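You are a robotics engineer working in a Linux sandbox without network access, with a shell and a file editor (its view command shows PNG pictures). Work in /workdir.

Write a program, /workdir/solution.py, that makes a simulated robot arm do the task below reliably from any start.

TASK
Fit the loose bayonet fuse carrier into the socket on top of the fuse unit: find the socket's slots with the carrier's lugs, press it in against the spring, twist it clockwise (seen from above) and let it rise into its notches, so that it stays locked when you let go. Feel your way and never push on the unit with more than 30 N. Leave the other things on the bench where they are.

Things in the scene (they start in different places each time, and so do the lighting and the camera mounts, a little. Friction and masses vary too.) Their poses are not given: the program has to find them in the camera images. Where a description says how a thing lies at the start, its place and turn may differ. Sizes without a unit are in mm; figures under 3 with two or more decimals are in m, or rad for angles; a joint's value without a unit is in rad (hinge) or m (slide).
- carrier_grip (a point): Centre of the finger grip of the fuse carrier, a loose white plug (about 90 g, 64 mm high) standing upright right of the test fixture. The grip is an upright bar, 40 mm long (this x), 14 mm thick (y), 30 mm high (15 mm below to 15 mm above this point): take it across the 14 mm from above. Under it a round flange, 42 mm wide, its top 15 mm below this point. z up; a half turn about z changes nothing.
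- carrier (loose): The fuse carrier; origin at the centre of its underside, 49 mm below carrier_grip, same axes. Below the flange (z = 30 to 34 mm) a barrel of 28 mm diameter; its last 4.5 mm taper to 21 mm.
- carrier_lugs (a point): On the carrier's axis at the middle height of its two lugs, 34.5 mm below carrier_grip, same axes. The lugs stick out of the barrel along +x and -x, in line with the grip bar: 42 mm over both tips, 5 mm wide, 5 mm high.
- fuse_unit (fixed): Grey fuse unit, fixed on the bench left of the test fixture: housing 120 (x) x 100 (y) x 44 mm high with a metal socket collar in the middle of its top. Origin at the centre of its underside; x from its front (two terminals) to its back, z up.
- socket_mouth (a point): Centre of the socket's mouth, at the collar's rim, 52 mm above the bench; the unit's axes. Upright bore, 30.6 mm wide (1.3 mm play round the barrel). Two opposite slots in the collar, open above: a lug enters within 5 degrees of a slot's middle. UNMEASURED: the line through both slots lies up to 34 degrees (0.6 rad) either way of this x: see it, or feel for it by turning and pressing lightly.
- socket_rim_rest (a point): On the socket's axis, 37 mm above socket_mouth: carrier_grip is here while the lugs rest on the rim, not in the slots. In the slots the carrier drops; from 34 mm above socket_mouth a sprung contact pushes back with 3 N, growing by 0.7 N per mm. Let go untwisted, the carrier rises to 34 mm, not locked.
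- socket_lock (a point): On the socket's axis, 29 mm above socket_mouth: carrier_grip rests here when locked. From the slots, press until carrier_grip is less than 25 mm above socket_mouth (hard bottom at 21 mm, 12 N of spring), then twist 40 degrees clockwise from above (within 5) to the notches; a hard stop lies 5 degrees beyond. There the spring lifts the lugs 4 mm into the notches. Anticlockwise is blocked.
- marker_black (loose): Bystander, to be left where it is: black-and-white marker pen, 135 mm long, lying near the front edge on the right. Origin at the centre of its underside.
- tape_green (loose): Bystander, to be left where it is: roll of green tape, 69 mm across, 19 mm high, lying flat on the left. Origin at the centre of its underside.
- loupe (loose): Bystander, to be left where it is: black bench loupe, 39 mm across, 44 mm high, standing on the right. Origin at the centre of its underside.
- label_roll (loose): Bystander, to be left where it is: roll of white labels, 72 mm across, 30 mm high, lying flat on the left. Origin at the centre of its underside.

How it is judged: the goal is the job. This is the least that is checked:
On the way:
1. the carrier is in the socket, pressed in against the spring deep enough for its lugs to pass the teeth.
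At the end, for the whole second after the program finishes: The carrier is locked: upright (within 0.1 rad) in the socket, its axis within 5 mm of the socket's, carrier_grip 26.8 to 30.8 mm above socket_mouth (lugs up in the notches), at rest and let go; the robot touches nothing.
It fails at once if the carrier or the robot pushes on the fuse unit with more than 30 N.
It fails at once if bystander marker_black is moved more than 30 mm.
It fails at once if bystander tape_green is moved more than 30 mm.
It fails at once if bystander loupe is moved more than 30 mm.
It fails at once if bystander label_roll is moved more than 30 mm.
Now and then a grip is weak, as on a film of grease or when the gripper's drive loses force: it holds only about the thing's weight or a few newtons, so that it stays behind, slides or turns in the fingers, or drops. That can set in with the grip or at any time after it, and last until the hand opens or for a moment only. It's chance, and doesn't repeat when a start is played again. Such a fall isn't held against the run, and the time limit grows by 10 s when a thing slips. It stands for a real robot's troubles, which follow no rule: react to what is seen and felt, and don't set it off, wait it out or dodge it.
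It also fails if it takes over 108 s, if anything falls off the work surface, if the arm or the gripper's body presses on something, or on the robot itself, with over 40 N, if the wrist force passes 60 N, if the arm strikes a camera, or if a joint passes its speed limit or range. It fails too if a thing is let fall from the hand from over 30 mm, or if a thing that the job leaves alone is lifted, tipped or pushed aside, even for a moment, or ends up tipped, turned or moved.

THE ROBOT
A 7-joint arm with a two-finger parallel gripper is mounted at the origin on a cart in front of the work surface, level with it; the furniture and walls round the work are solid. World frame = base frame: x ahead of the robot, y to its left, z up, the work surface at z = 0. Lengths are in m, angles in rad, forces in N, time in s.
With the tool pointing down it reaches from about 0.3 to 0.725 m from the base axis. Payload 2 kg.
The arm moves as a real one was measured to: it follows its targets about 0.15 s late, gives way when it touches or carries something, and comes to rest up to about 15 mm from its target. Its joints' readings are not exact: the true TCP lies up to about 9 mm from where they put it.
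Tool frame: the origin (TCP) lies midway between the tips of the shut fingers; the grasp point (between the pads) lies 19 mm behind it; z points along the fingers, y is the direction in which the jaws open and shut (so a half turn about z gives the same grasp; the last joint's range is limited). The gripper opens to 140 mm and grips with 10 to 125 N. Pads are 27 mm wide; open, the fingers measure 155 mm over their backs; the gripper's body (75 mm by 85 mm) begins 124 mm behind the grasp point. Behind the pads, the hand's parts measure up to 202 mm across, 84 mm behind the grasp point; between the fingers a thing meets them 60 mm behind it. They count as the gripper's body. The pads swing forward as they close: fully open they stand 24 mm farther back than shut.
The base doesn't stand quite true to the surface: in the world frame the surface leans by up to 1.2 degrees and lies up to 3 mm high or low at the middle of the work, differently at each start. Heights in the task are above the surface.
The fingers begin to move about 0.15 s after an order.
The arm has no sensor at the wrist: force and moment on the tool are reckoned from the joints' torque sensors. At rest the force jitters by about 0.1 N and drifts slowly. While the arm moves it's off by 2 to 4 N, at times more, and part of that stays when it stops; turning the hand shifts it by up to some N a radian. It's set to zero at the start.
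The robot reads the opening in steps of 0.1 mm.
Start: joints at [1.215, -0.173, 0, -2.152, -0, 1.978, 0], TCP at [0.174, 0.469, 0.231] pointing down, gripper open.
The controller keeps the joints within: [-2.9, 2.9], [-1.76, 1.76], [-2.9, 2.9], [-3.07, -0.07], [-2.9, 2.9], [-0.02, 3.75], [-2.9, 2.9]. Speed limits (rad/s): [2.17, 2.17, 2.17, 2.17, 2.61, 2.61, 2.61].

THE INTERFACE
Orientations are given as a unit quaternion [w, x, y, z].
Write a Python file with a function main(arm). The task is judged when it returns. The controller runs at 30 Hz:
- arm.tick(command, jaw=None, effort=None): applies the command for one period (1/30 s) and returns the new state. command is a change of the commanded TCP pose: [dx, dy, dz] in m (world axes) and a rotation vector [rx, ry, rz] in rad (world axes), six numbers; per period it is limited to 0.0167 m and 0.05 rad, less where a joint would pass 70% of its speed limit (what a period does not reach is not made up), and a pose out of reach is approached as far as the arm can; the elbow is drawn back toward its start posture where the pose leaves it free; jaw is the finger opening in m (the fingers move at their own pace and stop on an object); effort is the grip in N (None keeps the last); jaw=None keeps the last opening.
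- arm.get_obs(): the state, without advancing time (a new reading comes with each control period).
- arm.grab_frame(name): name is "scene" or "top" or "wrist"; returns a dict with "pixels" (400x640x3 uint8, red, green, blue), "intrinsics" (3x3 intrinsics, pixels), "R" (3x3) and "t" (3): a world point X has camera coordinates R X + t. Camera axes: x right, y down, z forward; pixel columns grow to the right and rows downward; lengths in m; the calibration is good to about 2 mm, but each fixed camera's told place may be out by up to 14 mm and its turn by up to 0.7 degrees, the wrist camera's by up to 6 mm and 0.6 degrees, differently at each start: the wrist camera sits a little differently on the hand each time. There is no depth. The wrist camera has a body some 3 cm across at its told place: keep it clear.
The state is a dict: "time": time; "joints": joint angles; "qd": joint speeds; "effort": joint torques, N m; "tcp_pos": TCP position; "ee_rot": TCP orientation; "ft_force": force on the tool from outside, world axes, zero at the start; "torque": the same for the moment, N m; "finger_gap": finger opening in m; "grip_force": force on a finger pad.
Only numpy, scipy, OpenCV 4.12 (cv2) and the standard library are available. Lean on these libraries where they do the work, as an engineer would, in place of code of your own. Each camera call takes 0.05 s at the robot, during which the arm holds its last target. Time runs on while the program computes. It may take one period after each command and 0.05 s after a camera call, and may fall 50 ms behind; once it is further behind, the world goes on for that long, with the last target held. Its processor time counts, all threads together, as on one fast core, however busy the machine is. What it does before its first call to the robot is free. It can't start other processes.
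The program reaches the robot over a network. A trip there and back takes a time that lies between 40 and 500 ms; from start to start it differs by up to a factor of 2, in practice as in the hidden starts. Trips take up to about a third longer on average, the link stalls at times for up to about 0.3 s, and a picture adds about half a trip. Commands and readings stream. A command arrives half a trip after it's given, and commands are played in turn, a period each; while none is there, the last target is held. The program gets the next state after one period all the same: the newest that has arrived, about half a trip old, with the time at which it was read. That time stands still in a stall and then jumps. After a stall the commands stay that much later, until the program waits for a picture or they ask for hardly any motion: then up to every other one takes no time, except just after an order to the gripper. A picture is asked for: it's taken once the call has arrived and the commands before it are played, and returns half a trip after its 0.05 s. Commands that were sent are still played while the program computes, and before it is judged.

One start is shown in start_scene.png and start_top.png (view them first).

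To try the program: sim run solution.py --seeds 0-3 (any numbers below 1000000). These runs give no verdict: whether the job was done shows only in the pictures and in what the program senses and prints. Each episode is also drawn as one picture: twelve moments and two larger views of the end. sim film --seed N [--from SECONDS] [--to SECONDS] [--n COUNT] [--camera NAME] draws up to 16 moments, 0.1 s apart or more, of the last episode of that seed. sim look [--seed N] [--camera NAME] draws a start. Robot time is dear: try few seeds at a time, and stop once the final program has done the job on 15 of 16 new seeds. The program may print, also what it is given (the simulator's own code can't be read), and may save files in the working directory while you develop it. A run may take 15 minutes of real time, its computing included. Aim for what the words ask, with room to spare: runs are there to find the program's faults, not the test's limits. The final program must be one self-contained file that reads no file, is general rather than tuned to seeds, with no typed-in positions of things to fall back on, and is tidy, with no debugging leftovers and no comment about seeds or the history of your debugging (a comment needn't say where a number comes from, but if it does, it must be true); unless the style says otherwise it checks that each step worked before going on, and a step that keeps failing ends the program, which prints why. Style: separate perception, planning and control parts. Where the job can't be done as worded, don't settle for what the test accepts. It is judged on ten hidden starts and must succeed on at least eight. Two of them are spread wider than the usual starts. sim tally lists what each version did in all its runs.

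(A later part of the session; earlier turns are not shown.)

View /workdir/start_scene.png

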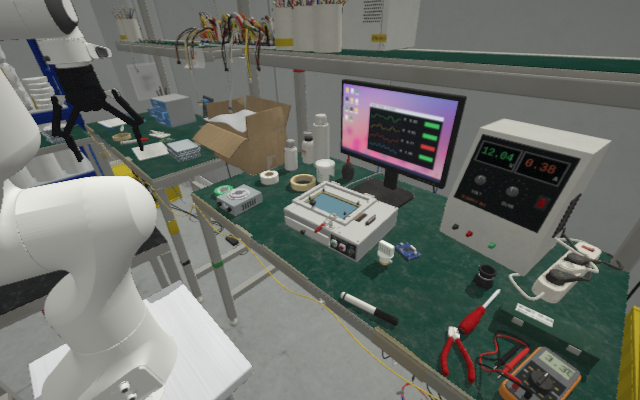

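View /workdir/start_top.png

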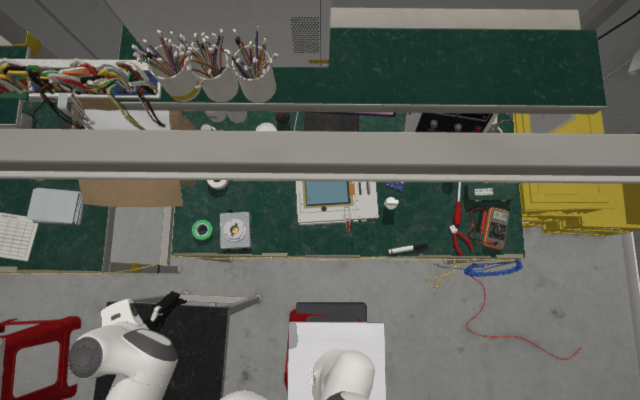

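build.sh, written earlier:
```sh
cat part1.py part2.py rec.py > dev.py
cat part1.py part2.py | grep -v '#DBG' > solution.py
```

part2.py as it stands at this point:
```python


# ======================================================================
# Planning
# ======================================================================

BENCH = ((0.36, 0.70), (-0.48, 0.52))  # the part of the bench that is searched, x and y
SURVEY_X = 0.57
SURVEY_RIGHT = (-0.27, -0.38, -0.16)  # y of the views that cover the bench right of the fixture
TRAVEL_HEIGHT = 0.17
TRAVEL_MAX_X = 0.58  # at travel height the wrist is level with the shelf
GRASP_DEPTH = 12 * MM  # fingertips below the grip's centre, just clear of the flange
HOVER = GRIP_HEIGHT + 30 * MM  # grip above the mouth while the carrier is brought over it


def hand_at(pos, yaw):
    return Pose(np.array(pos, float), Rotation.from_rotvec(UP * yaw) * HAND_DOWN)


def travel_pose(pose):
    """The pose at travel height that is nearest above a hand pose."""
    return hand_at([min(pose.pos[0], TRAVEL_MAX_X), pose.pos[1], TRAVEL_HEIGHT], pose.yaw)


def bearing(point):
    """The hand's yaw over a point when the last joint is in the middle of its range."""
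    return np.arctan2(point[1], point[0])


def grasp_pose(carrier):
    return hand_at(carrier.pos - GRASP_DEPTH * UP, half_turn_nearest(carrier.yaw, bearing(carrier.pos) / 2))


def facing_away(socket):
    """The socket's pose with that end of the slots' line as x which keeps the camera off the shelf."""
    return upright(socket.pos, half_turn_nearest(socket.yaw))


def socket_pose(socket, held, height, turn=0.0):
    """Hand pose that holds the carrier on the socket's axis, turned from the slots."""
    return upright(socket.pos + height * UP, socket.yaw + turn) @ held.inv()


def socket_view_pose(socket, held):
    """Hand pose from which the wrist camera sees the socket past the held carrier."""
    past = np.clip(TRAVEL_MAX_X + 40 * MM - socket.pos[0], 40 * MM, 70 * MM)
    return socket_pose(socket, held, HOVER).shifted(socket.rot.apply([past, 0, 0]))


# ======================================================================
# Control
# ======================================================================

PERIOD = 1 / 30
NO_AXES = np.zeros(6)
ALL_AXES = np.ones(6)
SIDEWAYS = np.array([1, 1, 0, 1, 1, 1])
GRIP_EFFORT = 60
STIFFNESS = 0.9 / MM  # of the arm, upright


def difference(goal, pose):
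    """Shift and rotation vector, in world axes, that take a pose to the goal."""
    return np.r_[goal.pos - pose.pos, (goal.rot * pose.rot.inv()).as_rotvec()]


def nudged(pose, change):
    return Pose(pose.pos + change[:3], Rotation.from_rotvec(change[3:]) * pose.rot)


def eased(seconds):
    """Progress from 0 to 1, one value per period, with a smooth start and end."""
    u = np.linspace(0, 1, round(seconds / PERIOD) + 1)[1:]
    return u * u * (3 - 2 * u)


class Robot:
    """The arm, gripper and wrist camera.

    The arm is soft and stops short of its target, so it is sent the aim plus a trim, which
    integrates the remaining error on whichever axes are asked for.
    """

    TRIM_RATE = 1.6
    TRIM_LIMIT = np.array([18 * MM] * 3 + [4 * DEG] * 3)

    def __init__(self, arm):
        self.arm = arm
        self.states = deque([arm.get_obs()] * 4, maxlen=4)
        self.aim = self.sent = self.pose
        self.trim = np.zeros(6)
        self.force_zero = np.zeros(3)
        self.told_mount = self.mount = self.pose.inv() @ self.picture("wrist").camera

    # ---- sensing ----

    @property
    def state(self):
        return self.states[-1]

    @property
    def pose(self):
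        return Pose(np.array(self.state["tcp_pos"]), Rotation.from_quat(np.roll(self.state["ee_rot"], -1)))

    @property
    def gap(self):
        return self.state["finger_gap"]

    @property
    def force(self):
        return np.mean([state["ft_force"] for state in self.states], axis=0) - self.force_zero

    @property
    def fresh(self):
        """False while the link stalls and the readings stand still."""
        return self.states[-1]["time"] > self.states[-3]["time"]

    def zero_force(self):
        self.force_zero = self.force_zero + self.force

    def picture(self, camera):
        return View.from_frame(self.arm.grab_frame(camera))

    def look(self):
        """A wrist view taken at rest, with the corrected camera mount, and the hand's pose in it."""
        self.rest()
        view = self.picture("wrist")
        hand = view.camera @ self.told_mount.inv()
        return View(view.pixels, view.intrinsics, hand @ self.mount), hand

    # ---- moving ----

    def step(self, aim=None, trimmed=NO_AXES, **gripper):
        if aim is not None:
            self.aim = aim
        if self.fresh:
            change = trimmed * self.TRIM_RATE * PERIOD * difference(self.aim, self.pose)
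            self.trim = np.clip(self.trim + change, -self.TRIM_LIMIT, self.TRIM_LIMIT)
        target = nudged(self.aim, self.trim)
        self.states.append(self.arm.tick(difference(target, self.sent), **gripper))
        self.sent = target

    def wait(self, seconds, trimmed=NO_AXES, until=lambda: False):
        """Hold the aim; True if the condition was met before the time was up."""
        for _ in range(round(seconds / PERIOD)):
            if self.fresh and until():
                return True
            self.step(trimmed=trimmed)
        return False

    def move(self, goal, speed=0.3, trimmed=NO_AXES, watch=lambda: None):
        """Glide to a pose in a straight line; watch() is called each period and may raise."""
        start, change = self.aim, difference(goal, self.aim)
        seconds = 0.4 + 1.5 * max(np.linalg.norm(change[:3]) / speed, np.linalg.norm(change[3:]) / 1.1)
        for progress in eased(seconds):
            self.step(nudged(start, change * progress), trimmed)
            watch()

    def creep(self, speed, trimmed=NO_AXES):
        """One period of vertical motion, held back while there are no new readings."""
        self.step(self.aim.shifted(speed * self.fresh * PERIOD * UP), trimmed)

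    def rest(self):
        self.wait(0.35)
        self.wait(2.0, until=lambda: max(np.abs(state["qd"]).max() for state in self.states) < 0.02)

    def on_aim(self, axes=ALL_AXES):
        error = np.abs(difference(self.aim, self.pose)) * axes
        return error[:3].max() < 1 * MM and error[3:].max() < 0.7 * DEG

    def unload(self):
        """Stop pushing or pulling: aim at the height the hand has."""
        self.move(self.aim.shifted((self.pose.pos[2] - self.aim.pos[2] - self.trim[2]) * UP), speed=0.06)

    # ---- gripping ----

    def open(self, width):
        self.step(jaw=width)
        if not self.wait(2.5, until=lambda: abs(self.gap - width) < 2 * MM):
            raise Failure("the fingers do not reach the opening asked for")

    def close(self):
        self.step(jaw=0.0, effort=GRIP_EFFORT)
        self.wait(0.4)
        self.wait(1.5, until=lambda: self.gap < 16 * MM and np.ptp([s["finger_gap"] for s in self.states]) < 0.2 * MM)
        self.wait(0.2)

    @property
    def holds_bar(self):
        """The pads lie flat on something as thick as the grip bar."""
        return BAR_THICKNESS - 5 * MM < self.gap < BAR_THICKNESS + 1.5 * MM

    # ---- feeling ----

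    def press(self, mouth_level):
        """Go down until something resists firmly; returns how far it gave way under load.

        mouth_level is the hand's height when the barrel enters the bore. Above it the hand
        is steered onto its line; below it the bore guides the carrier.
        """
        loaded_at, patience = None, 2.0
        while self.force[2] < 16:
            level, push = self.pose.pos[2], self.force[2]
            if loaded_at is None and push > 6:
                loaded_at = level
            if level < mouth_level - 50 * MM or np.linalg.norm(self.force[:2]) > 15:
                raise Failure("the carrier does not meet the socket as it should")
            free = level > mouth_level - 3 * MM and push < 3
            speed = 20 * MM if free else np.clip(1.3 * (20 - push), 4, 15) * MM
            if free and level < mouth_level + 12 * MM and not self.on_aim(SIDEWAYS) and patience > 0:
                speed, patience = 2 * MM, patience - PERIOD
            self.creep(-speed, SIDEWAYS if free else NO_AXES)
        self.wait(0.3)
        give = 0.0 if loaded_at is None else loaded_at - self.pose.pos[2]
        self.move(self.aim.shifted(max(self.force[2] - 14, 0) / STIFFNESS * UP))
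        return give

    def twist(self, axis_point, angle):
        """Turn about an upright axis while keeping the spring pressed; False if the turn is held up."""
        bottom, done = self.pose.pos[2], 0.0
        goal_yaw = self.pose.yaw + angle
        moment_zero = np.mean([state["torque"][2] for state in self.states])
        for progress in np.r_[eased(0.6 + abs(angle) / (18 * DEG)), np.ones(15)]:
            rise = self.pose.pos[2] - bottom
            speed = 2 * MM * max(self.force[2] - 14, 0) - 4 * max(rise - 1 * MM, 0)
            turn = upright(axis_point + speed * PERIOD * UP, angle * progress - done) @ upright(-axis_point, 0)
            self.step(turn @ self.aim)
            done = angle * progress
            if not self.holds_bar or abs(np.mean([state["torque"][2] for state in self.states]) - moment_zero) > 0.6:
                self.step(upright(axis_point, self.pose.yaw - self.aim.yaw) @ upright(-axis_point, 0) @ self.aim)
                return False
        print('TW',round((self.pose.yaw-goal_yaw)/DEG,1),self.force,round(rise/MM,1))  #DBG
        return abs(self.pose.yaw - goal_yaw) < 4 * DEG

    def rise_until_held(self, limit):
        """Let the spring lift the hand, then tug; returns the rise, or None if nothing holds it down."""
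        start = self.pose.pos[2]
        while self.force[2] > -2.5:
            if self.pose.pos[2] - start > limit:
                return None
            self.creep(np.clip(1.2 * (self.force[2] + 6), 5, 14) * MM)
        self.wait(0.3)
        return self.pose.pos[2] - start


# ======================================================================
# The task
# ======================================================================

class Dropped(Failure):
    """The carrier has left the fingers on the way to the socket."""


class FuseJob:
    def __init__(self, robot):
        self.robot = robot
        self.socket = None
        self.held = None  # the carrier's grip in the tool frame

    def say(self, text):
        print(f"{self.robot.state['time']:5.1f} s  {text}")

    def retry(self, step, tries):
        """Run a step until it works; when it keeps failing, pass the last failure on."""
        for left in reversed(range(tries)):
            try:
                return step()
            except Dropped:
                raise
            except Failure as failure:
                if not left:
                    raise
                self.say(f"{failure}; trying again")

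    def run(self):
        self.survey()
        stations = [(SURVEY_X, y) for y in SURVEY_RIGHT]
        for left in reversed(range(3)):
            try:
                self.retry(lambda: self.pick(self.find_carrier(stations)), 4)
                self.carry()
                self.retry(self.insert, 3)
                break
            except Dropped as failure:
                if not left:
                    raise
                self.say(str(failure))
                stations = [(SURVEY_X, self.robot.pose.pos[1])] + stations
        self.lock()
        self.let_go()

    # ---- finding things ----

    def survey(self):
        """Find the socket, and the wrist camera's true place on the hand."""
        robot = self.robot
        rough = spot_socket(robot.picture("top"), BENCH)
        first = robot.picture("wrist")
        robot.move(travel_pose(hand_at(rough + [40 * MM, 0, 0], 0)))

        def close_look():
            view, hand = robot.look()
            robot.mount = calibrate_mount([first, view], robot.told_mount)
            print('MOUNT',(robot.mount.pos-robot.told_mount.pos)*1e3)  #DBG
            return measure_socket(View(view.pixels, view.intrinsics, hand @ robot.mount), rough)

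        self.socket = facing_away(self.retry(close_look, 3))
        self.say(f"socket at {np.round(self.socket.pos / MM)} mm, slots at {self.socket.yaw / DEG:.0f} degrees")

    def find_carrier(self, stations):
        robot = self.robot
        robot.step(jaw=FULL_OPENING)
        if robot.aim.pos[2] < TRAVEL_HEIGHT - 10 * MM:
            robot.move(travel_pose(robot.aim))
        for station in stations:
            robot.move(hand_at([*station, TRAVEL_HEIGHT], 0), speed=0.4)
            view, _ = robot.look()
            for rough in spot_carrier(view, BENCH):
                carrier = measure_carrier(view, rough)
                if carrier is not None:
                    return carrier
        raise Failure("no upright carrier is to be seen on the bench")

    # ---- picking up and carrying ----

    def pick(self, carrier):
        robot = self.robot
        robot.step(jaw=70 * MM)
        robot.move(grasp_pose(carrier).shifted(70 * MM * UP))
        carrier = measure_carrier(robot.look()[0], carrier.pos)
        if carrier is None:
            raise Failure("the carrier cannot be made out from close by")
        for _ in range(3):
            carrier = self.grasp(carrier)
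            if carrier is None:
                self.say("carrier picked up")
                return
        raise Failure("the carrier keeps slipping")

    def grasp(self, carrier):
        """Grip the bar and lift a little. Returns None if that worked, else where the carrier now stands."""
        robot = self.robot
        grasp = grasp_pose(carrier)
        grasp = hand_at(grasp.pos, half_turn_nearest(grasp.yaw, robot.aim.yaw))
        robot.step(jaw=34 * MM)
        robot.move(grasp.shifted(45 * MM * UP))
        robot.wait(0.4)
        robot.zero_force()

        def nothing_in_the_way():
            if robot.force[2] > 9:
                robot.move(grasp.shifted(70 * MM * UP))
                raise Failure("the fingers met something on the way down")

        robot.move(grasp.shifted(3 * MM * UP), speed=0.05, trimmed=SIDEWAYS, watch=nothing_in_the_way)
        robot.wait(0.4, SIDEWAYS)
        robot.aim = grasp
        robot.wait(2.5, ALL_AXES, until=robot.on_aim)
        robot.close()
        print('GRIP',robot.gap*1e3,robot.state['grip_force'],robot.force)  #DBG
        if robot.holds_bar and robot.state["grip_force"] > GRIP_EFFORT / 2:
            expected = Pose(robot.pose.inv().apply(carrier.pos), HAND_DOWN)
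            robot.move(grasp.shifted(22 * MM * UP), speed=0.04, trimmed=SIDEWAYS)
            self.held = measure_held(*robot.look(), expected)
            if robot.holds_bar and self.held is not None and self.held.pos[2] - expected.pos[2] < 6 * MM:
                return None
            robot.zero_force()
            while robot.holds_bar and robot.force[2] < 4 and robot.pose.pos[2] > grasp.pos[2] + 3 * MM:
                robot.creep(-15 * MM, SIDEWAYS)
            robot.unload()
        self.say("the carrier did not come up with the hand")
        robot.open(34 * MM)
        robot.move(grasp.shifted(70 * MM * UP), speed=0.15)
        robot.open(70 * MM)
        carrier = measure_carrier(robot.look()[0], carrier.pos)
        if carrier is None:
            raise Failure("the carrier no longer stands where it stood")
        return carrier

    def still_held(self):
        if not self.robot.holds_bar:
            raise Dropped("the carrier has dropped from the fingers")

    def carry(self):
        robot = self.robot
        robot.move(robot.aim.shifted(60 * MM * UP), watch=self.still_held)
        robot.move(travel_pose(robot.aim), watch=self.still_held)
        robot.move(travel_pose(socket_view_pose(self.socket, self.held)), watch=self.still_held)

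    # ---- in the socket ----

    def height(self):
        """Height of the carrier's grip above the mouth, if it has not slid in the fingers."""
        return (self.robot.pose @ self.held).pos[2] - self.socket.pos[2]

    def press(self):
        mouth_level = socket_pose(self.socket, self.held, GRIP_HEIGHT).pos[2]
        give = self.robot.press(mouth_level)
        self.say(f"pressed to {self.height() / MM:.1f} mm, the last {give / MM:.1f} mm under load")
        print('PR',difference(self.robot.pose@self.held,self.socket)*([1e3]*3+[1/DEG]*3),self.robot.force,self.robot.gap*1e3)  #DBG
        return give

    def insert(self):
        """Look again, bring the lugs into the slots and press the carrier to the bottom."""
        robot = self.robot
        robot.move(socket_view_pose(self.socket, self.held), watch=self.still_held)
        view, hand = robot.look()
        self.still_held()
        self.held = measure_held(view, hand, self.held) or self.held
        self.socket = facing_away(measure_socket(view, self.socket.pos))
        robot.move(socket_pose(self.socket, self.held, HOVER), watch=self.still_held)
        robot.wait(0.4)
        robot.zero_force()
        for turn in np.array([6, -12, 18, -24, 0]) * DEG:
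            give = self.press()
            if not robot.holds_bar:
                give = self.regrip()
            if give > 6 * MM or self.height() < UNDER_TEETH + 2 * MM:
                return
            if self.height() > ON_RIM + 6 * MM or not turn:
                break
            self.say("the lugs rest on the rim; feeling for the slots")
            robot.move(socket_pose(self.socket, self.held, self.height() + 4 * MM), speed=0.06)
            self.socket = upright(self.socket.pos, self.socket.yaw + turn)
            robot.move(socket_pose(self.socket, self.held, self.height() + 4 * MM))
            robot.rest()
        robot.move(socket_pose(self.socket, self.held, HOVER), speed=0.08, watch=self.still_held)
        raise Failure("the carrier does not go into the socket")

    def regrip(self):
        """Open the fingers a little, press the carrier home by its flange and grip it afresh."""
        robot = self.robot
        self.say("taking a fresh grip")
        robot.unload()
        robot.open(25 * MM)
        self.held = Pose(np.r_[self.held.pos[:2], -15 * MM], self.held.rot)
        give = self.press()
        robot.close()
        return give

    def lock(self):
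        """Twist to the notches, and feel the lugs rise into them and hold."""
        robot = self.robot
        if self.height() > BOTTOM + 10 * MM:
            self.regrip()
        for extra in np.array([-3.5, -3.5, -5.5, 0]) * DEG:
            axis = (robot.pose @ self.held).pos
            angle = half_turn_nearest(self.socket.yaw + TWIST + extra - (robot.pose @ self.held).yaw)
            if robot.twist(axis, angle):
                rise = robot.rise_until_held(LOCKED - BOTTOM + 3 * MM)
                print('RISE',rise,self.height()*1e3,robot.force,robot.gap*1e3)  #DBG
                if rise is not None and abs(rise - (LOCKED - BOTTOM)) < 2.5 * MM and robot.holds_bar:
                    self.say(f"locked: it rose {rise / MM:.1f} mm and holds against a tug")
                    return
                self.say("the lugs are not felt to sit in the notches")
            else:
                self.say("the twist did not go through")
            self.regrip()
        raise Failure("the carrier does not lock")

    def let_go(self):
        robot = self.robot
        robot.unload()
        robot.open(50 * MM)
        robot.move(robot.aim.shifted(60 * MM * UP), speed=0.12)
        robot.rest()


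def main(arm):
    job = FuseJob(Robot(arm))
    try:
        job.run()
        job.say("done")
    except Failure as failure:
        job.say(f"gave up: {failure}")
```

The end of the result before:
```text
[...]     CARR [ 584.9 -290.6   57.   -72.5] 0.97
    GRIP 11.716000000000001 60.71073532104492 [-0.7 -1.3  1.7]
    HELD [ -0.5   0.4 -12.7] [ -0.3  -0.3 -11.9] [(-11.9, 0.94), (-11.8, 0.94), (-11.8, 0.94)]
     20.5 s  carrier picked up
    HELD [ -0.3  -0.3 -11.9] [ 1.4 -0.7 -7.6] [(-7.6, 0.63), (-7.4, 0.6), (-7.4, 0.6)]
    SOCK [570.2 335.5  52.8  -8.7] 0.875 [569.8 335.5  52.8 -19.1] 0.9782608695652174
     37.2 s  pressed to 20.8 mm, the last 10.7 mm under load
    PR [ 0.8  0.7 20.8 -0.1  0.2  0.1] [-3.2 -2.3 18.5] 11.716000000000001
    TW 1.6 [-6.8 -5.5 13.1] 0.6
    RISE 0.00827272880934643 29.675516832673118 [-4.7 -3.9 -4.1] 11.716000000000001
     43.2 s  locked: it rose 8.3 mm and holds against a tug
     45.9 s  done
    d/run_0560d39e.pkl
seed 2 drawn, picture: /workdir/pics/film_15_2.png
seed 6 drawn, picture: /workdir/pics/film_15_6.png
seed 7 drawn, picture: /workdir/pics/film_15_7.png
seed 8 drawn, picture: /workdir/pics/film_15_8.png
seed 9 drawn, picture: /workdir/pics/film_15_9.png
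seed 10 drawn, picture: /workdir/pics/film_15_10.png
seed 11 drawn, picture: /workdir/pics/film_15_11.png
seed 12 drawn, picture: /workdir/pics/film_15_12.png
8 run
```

```bash
cd /workdir; sed -i 's/while self.force\[2\] < 16:/while self.force[2] < 16.5:/' part2.py; sh build.sh; cat > inj.py <<'E'


_step = Robot.step
INJ = dict(loose=False, done=set())
def step(self, aim=None, trimmed=NO_AXES, **g):
    if g.get('jaw', 0) > 0.02: INJ['loose'] = False
    if INJ['loose']: g = dict(jaw=0.0143)
    _step(self, aim, trimmed, **g)
    if INJ['loose']: self.states[-1] = dict(self.states[-1], grip_force=60.)
Robot.step = step
def loosen(tag):
    if tag in MODES and tag not in INJ['done']:
        INJ['done'].add(tag); INJ['loose'] = True; print('INJECT', tag)
def hook(cls, name, tag):
    f = getattr(cls, name)
    def g(self, *a, **k):
        loosen(tag); return f(self, *a, **k)
    setattr(cls, name, g)
hook(Robot, 'close', 'grip'); hook(Robot, 'twist', 'twist'); hook(Robot, 'rise_until_held', 'rise')
_creep = Robot.creep
def creep(self, v, t=NO_AXES):
    if v < 0 and self.pose.pos[1] > 0 and self.pose.pos[2] < 0.100: loosen('press')
    _creep(self, v, t)
Robot.creep = creep
_sh = FuseJob.still_held
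def sh(self):
    y = self.robot.pose.pos[1]
    if self.robot.pose.pos[2] > .15: loosen('carry0')
    if y > 0.1: loosen('carry1')
    if INJ['loose'] and self.robot.gap > .0138: INJ['n'] = INJ.get('n', 0) + 1
    if INJ.get('n', 0) == 10: INJ['loose'] = False; INJ['n'] = 11; _step(self.robot, jaw=0.)
    _sh(self)
FuseJob.still_held = sh
if 'yaw' in MODES:
    _ms = measure_socket
    def measure_socket(v, r):
        p = _ms(v, r); return upright(p.pos + [0.002, -0.002, 0], p.yaw + 11 * DEG)
E
mk(){ (cat part1.py part2.py; echo "MODES='$1'.split(',')"; cat inj.py rec.py) > inj_$2.py; }
mk grip,press,rise a; mk yaw,twist b; mk carry0 c; mk carry1 d
sim run inj_a.py --seeds 13; sim run inj_b.py --seeds 14; sim run inj_c.py --seeds 15; sim run inj_d.py --seeds 16
```

```text
seed 13: ran (58.43 s, 0.66 s of it while the program computed)
  peaks (forces smoothed over 0.04 s; joint_speed as a share of its limit): {'wrist_N': 16.8, 'joint_speed': 0.33}
  printed:
    MOUNT [-0.6  4.1  3.4]
    SOCK [513.1 233.9  54.7  -6.3] 0.975 [513.  233.5  54.7 -35.5] 0.9347826086956522
      5.8 s  socket at [513. 233.  55.] mm, slots at -36 degrees
    CARR [ 599.3 -284.5   51.   -66. ] 0.98
    CARR [ 599.8 -284.6   49.6  -67.2] 0.99
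    INJECT grip
    GRIP 14.342 60.0 [ 0.5 -0.4  1.5]
    HELD [ -0.4   0.1 -13.2] [-4.5  0.3 -0.3] [(-0.3, 0.92), (-0.3, 0.93), (-0.2, 0.93)]
     23.7 s  the carrier did not come up with the hand
    CARR [ 594.7 -283.1   49.5  -67.6] 0.99
    GRIP 11.716000000000001 61.187753677368164 [-0.7 -0.6  0.3]
    HELD [ -1.7   1.1 -12.9] [ -0.6  -0.1 -14. ] [(-14.0, 0.93), (-14.2, 0.93), (-14.3, 0.93)]
     32.6 s  carrier picked up
    HELD [ -0.6  -0.1 -14. ] [ -0.2  -0.2 -13. ] [(-13.2, 0.75), (-13.0, 0.77), (-13.2, 0.77)]
    SOCK [512.6 232.8  55.   -6.4] 0.9375 [512.6 232.2  55.  -35.7] 0.7608695652173914
    INJECT press
     48.1 s  pressed to 21.0 mm, the last 10.9 mm under load
    PR [ 0.5  0.8 21.  -0.3  0.6  0.1] [-2.2 -2.  19.1] 14.342
    TW 1.6 [-3.1 -1.  12.6] 0.4
    INJECT rise
    RISE 0.009226106591049735 30.649720514613442 [-3.6 -1.1 -3.4] 14.342
     54.2 s  locked: it rose 9.2 mm and holds against a tug
     56.9 s  done
    d/run_05a5edd5.pkl
seed 13 drawn, picture: /workdir/pics/film_16_13.png
1 run
seed 14: ran (77.17 s, 0.71 s of it while the program computed)
  peaks (forces smoothed over 0.04 s; joint_speed as a share of its limit): {'wrist_N': 20.94, 'joint_speed': 0.33}
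  printed:
    MOUNT [-3.9  1.4  0.7]
    SOCK [459.6 329.1  50.7  10.5] 0.9625 [459.2 329.1  50.7  19.9] 1.0
      5.1 s  socket at [461. 327.  51.] mm, slots at 31 degrees
    CARR [ 536.2 -279.2   58.1   59.4] 1.0
    CARR [ 536.1 -280.4   60.9   60.5] 0.96
    GRIP 11.211 60.413196086883545 [-1.3  0.5  2.2]
    HELD [  0.5  -0.6 -12.7] [ 1.5 -0.1 -9.2] [(-9.4, 0.89), (-9.1, 0.89), (-9.2, 0.9)]
     19.7 s  carrier picked up
    HELD [ 1.5 -0.1 -9.2] [ 1.8  0.1 -4.8] [(-4.8, 0.61), (-4.5, 0.61), (-4.6, 0.61)]
    SOCK [459.5 328.2  49.6  10.4] 0.9 [459.1 328.2  49.6  20. ] 0.9347826086956522
     34.9 s  pressed to 43.4 mm, the last 0.7 mm under load
    PR [-0.7  1.8 43.4  0.1  0.2 -0.1] [-3.9  0.2 18.6] 10.605
     36.2 s  the carrier does not go into the socket; trying again
    HELD [ 1.5 -0.1 -9.2] [ 1.8 -0.  -4. ] [(-4.0, 0.89), (-3.9, 0.85), (-3.8, 0.87)]
    SOCK [459.8 328.   49.8  10.5] 0.975 [459.3 328.   49.7  20. ] 0.9891304347826086
     43.6 s  pressed to 38.6 mm, the last 0.6 mm under load
    PR [-1.6  1.6 38.6  0.6 -0.6  0.4] [-1.5  0.3 18.3] 10.605
     43.6 s  the lugs rest on the rim; feeling for the slots
     47.7 s  pressed to 38.7 mm, the last 0.4 mm under load
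    PR [-1.6  1.7 38.7  0.6 -0.6 -2.5] [-1.3  1.5 18.5] 10.605
     47.7 s  the lugs rest on the rim; feeling for the slots
     53.1 s  pressed to 24.3 mm, the last 14.4 mm under load
    PR [-1.9  2.4 24.3  0.7 -0.7  0.5] [-2.1  0.8 18.5] 10.605
    INJECT twist
     54.8 s  the twist did not go through
     54.8 s  taking a fresh grip
     58.4 s  pressed to 23.6 mm, the last 8.0 mm under load
    PR [ -1.    2.6  23.6   0.9  -0.9 -20.2] [-1.9  1.8 17.9] 25.048000000000002
    TW 0.2 [-0.9  2.1 13.3] 0.2
    RISE 0.010539977931958391 34.86556753841454 [ 1.5  1.4 -5.2] 11.413
     64.2 s  the lugs are not felt to sit in the notches
     64.2 s  taking a fresh grip
     68.2 s  pressed to 23.6 mm, the last 8.4 mm under load
    PR [ -1.8   0.4  23.6   0.8  -0.6 -43.5] [-1.  -0.4 18.4] 25.048000000000002
    TW 0.1 [ 0.   0.  13.8] 0.0
    RISE 0.008511987071041824 32.84990790500408 [-0.8  1.1 -4.4] 11.716000000000001
     73.0 s  locked: it rose 8.5 mm and holds against a tug
     75.7 s  done
    d/run_05873272.pkl
seed 14 drawn, picture: /workdir/pics/film_17_14.png
1 run
seed 15: ran (58.22 s, 9.49 s of it while the program computed)
  peaks (forces smoothed over 0.04 s; joint_speed as a share of its limit): {'wrist_N': 4.5, 'joint_speed': 0.27}
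  printed:
    MOUNT [-1.  -5.1  3.9]
    SOCK [472.7 358.9  54.7 -12.6] 1.0 [472.3 358.5  54.7  -7.8] 0.9456521739130435
      5.1 s  socket at [472. 358.  55.] mm, slots at -8 degrees
    CARR [ 558.6 -298.5   46.3   30.2] 0.91
    CARR [ 557.  -297.7   44.6   29.8] 0.96
    GRIP 11.615 60.579657554626465 [ 1.3 -0.6  1.8]
    HELD [ -0.3  -0.6 -12.6] [ -0.7  -0.2 -11.2] [(-11.2, 0.95), (-11.0, 0.95), (-11.1, 0.95)]
     19.1 s  carrier picked up
    INJECT carry0
     21.7 s  the carrier has dropped from the fingers
    CARR [ 650.9 -320.    42.7  -93.1] 0.38
    CARR [ 662.3 -108.6   78.8  -36.6] 0.39
    CARR [523.3   0.8  61.    8.3] 0.19
    CARR [ 522.4 -116.1   63.9   25.8] 0.28
    CARR [ 649.5 -320.7   44.4  -93.8] 0.52
    CARR [611.1 -76.1  98.2  89.6] 0.24
    CARR [511.3 -34.4  50.2 -12.5] 0.34
    CARR [ 515.4 -127.3   91.2   15. ] 0.23
    CARR [ 643.3 -325.4   52.7   42.7] 0.4
    CARR [ 521.4 -139.7   41.4   17.2] 0.22
    CARR [ 653.1 -110.    13.4  -88.5] 0.2
    CARR [501.6 114.4  12.    7.2] 0.38
    CARR [686.8  -3.3  49.6 -22.7] 0.32
    CARR [ 615.  -124.2  175.1  -85.2] 0.21
    CARR [ 523.1 -124.5  123.1   19.6] 0.31
     29.8 s  no upright carrier is to be seen on the bench; trying again
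    CARR [ 652.  -320.8   40.    86.1] 0.39
    CARR [ 676.2 -101.8   60.2  -36.4] 0.42
    CARR [519.1   5.5  63.4  31.8] 0.18
    CARR [612.4 -30.9  40.6 -39.9] 0.32
    CARR [ 649.7 -320.7   43.9  -93.6] 0.51
    CARR [611.  -73.3  92.5  82.6] 0.22
    CARR [510.5  -5.5   8.5  11.2] 0.43
    CARR [ 521.9 -111.3   51.4   29.7] 0.23
    CARR [ 642.4 -325.9   54.8   42.5] 0.4
    CARR [ 521.5 -146.5   51.7   18.5] 0.23
    CARR [ 648.3 -117.9   29.6  -16.4] 0.22
    CARR [ 463.7 -428.9 -160.4   81.2] 0.48
    CARR [501.4 114.   13.    4.6] 0.4
    CARR [686.2  -3.7  51.9 -42.3] 0.39
    CARR [ 612.1 -124.6  175.8  -84.7] 0.23
    CARR [ 523.2 -124.1  118.7   14. ] 0.32
     39.0 s  no upright carrier is to be seen on the bench; trying again
    CARR [ 652.4 -321.    39.2  -93.7] 0.39
    CARR [ 677.2 -100.7   56.6  -37.9] 0.41
    CARR [519.8   9.9  57.6  32.6] 0.17
    CARR [606.9 -39.6  52.6 -34.7] 0.34
    CARR [ 649.4 -320.6   44.6   86.1] 0.52
    CARR [610.5 -74.4  94.7 -96.5] 0.25
    CARR [511.2 -32.6  44.9  13. ] 0.41
    CARR [ 521.9 -111.5   50.6   31.1] 0.24
    CARR [ 644.3 -325.1   50.6   42.6] 0.38
    CARR [ 521.  -151.8   47.7  -25.4] 0.17
    CARR [661.2 -98.4  -9.2 -90.7] 0.2
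    CARR [500.2 130.1 -11.1   4.4] 0.4
    CARR [686.9  -3.4  51.8 -30.7] 0.38
    CARR [ 672.  -111.7   48.2  -37.6] 0.23
    CARR [ 523.1 -124.9  126.5   19.5] 0.32
     47.5 s  no upright carrier is to be seen on the bench; trying again
    CARR [ 647.9 -317.9   47.6  -56.3] 0.42
    CARR [ 674.6 -103.3   64.1  -36. ] 0.43
    CARR [519.    5.7  63.7  33.1] 0.18
    CARR [616.  -25.5  29.2 -27.8] 0.33
    CARR [ 649.4 -320.6   44.7   86. ] 0.52
    CARR [611.3 -73.4  93.   83.4] 0.26
    CARR [510.6 -10.   14.6  12.5] 0.42
    CARR [ 521.9 -110.3   49.    30.9] 0.22
    CARR [ 643.7 -325.4   51.7   41.9] 0.39
    CARR [ 521.3 -149.3   49.7    3.7] 0.19
    CARR [ 652.8 -111.3   20.4  -15.6] 0.21
    CARR [501.3 115.8   8.5   2.3] 0.39
    CARR [686.7  -3.7  52.2 -30.8] 0.41
    CARR [ 616.4 -123.3  172.8  -84.8] 0.21
    CARR [ 523.1 -122.3   96.7   16.3] 0.32
     56.0 s  gave up: no upright carrier is to be seen on the bench
    d/run_056d065d.pkl
seed 15 drawn, picture: /workdir/pics/film_18_15.png
1 run
seed 16: ran (92.77 s, 7.71 s of it while the program computed)
  peaks (forces smoothed over 0.04 s; joint_speed as a share of its limit): {'wrist_N': 3.73, 'joint_speed': 0.3}
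  printed:
    MOUNT [-4.7  0.2  3.1]
    SOCK [565.2 328.9  55.   -3.7] 0.975 [564.9 328.8  55.    4.4] 0.9130434782608695
      5.8 s  socket at [565. 329.  55.] mm, slots at 4 degrees
    CARR [ 456.6 -335.6   57.2  -82.4] 0.98
    CARR [ 454.7 -335.3   58.6  -82.6] 0.95
    GRIP 11.615 60.45286417007446 [-0.1  0.1  2.7]
    HELD [ -0.4   0.3 -13. ] [ -0.4  -0.  -11.8] [(-11.8, 0.95), (-11.7, 0.95), (-11.6, 0.95)]
     23.0 s  carrier picked up
    INJECT carry1
     28.5 s  the carrier has dropped from the fingers
    CARR [641.8 234.9   9.8  59.4] 0.68
    CARR [702.8 -31.6  11.4 -85.5] 0.42
    CARR [513.2  78.4 102.8   0.6] 0.32
    CARR [632.3  98.5  38.    4. ] 0.27
    CARR [630.6 -59.5  80.7   5.2] 0.32
    CARR [510.5 -33.1  38.4   9.8] 0.36
    CARR [ 651.8 -131.2   43.2  -11.6] 0.25
    CARR [ 519.7 -150.4   55.9  -22.4] 0.18
    CARR [ 558. -140.   49.  -90.] 0.0
    CARR [ 584.3 -135.9   51.2    5.9] 0.08
    CARR [501.  110.7  15.2  19.6] 0.34
    CARR [742.7  48.9 -59.6  95.9] 0.46
    CARR [ 678.8 -102.8   55.6 -114.6] 0.19
    CARR [ 522.1 -122.4  124.    23.6] 0.29
     41.8 s  no upright carrier is to be seen on the bench; trying again
    CARR [641.7 235.6  11.   57.9] 0.68
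    CARR [707.  -36.9   6.9 -85.2] 0.38
    CARR [512.5  78.4 106.5  -2.5] 0.28
    CARR [629.8  93.2  29.1   3.8] 0.3
    CARR [630.7 -59.4  80.6   5. ] 0.31
    CARR [510.4 -34.   39.    7.8] 0.35
    CARR [ 652.3 -130.5   42.3  -10.9] 0.26
    CARR [ 519.7 -146.6   49.1  -18.7] 0.17
    CARR [ 558. -140.   49.  -90.] 0.0
    CARR [ 626.2 -134.3   47.7   -9.1] 0.06
    CARR [500.8 114.1   4.8  12.3] 0.35
    CARR [741.6  48.  -57.7  95.8] 0.46
    CARR [ 677.1 -102.2   49.5   66. ] 0.2
    CARR [ 522.1 -121.6  117.8   23.6] 0.29
     57.8 s  no upright carrier is to be seen on the bench; trying again
    CARR [642.1 235.4  10.1  57.9] 0.69
    CARR [707.8 -37.5   5.3 -85.5] 0.39
    CARR [626.8  97.5  36.2   3.7] 0.31
    CARR [521.8  25.4  48.5 -31.8] 0.23
    CARR [630.5 -59.7  81.    5. ] 0.31
    CARR [510.5 -33.2  38.    8.7] 0.34
    CARR [ 651.  -132.2   44.8  -10. ] 0.26
    CARR [ 519.7 -148.    48.8  -17.4] 0.21
    CARR [ 556. -140.   49.  -90.] 0.0
    CARR [ 604. -134.   49.  -90.] 0.0
    CARR [500.9 112.5  10.5  13.4] 0.35
    CARR [740.7  45.9 -55.7  95.6] 0.45
    CARR [ 679.1 -103.1   57.6 -114.9] 0.2
    CARR [ 522.  -122.6  127.2   22.1] 0.29
     73.8 s  no upright carrier is to be seen on the bench; trying again
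    CARR [642.1 235.4  10.1  58.3] 0.67
    CARR [706.4 -35.8   7.7 -85.6] 0.38
    CARR [629.5  94.4  31.    3.8] 0.29
    CARR [512.6  81.4 115.4  16.1] 0.26
    CARR [629.3 -61.5  83.2   5.1] 0.32
    CARR [510.5 -33.6  38.5   7.7] 0.35
    CARR [ 651.5 -131.7   43.9  -11.2] 0.24
    CARR [ 519.7 -148.6   52.1  -16.6] 0.19
    CARR [ 558. -140.   49.  -90.] 0.0
    CARR [ 590.8 -136.    52.     4.1] 0.09
    CARR [500.6 118.4   1.4  12.7] 0.35
    CARR [740.6  47.  -55.9  95.4] 0.47
    CARR [ 679.3 -102.8   55.5 -114.2] 0.19
    CARR [ 522.1 -122.2  123.2   24.2] 0.29
     90.1 s  gave up: no upright carrier is to be seen on the bench
    d/run_05b2f126.pkl
seed 16 drawn, picture: /workdir/pics/film_19_16.png
1 run
```

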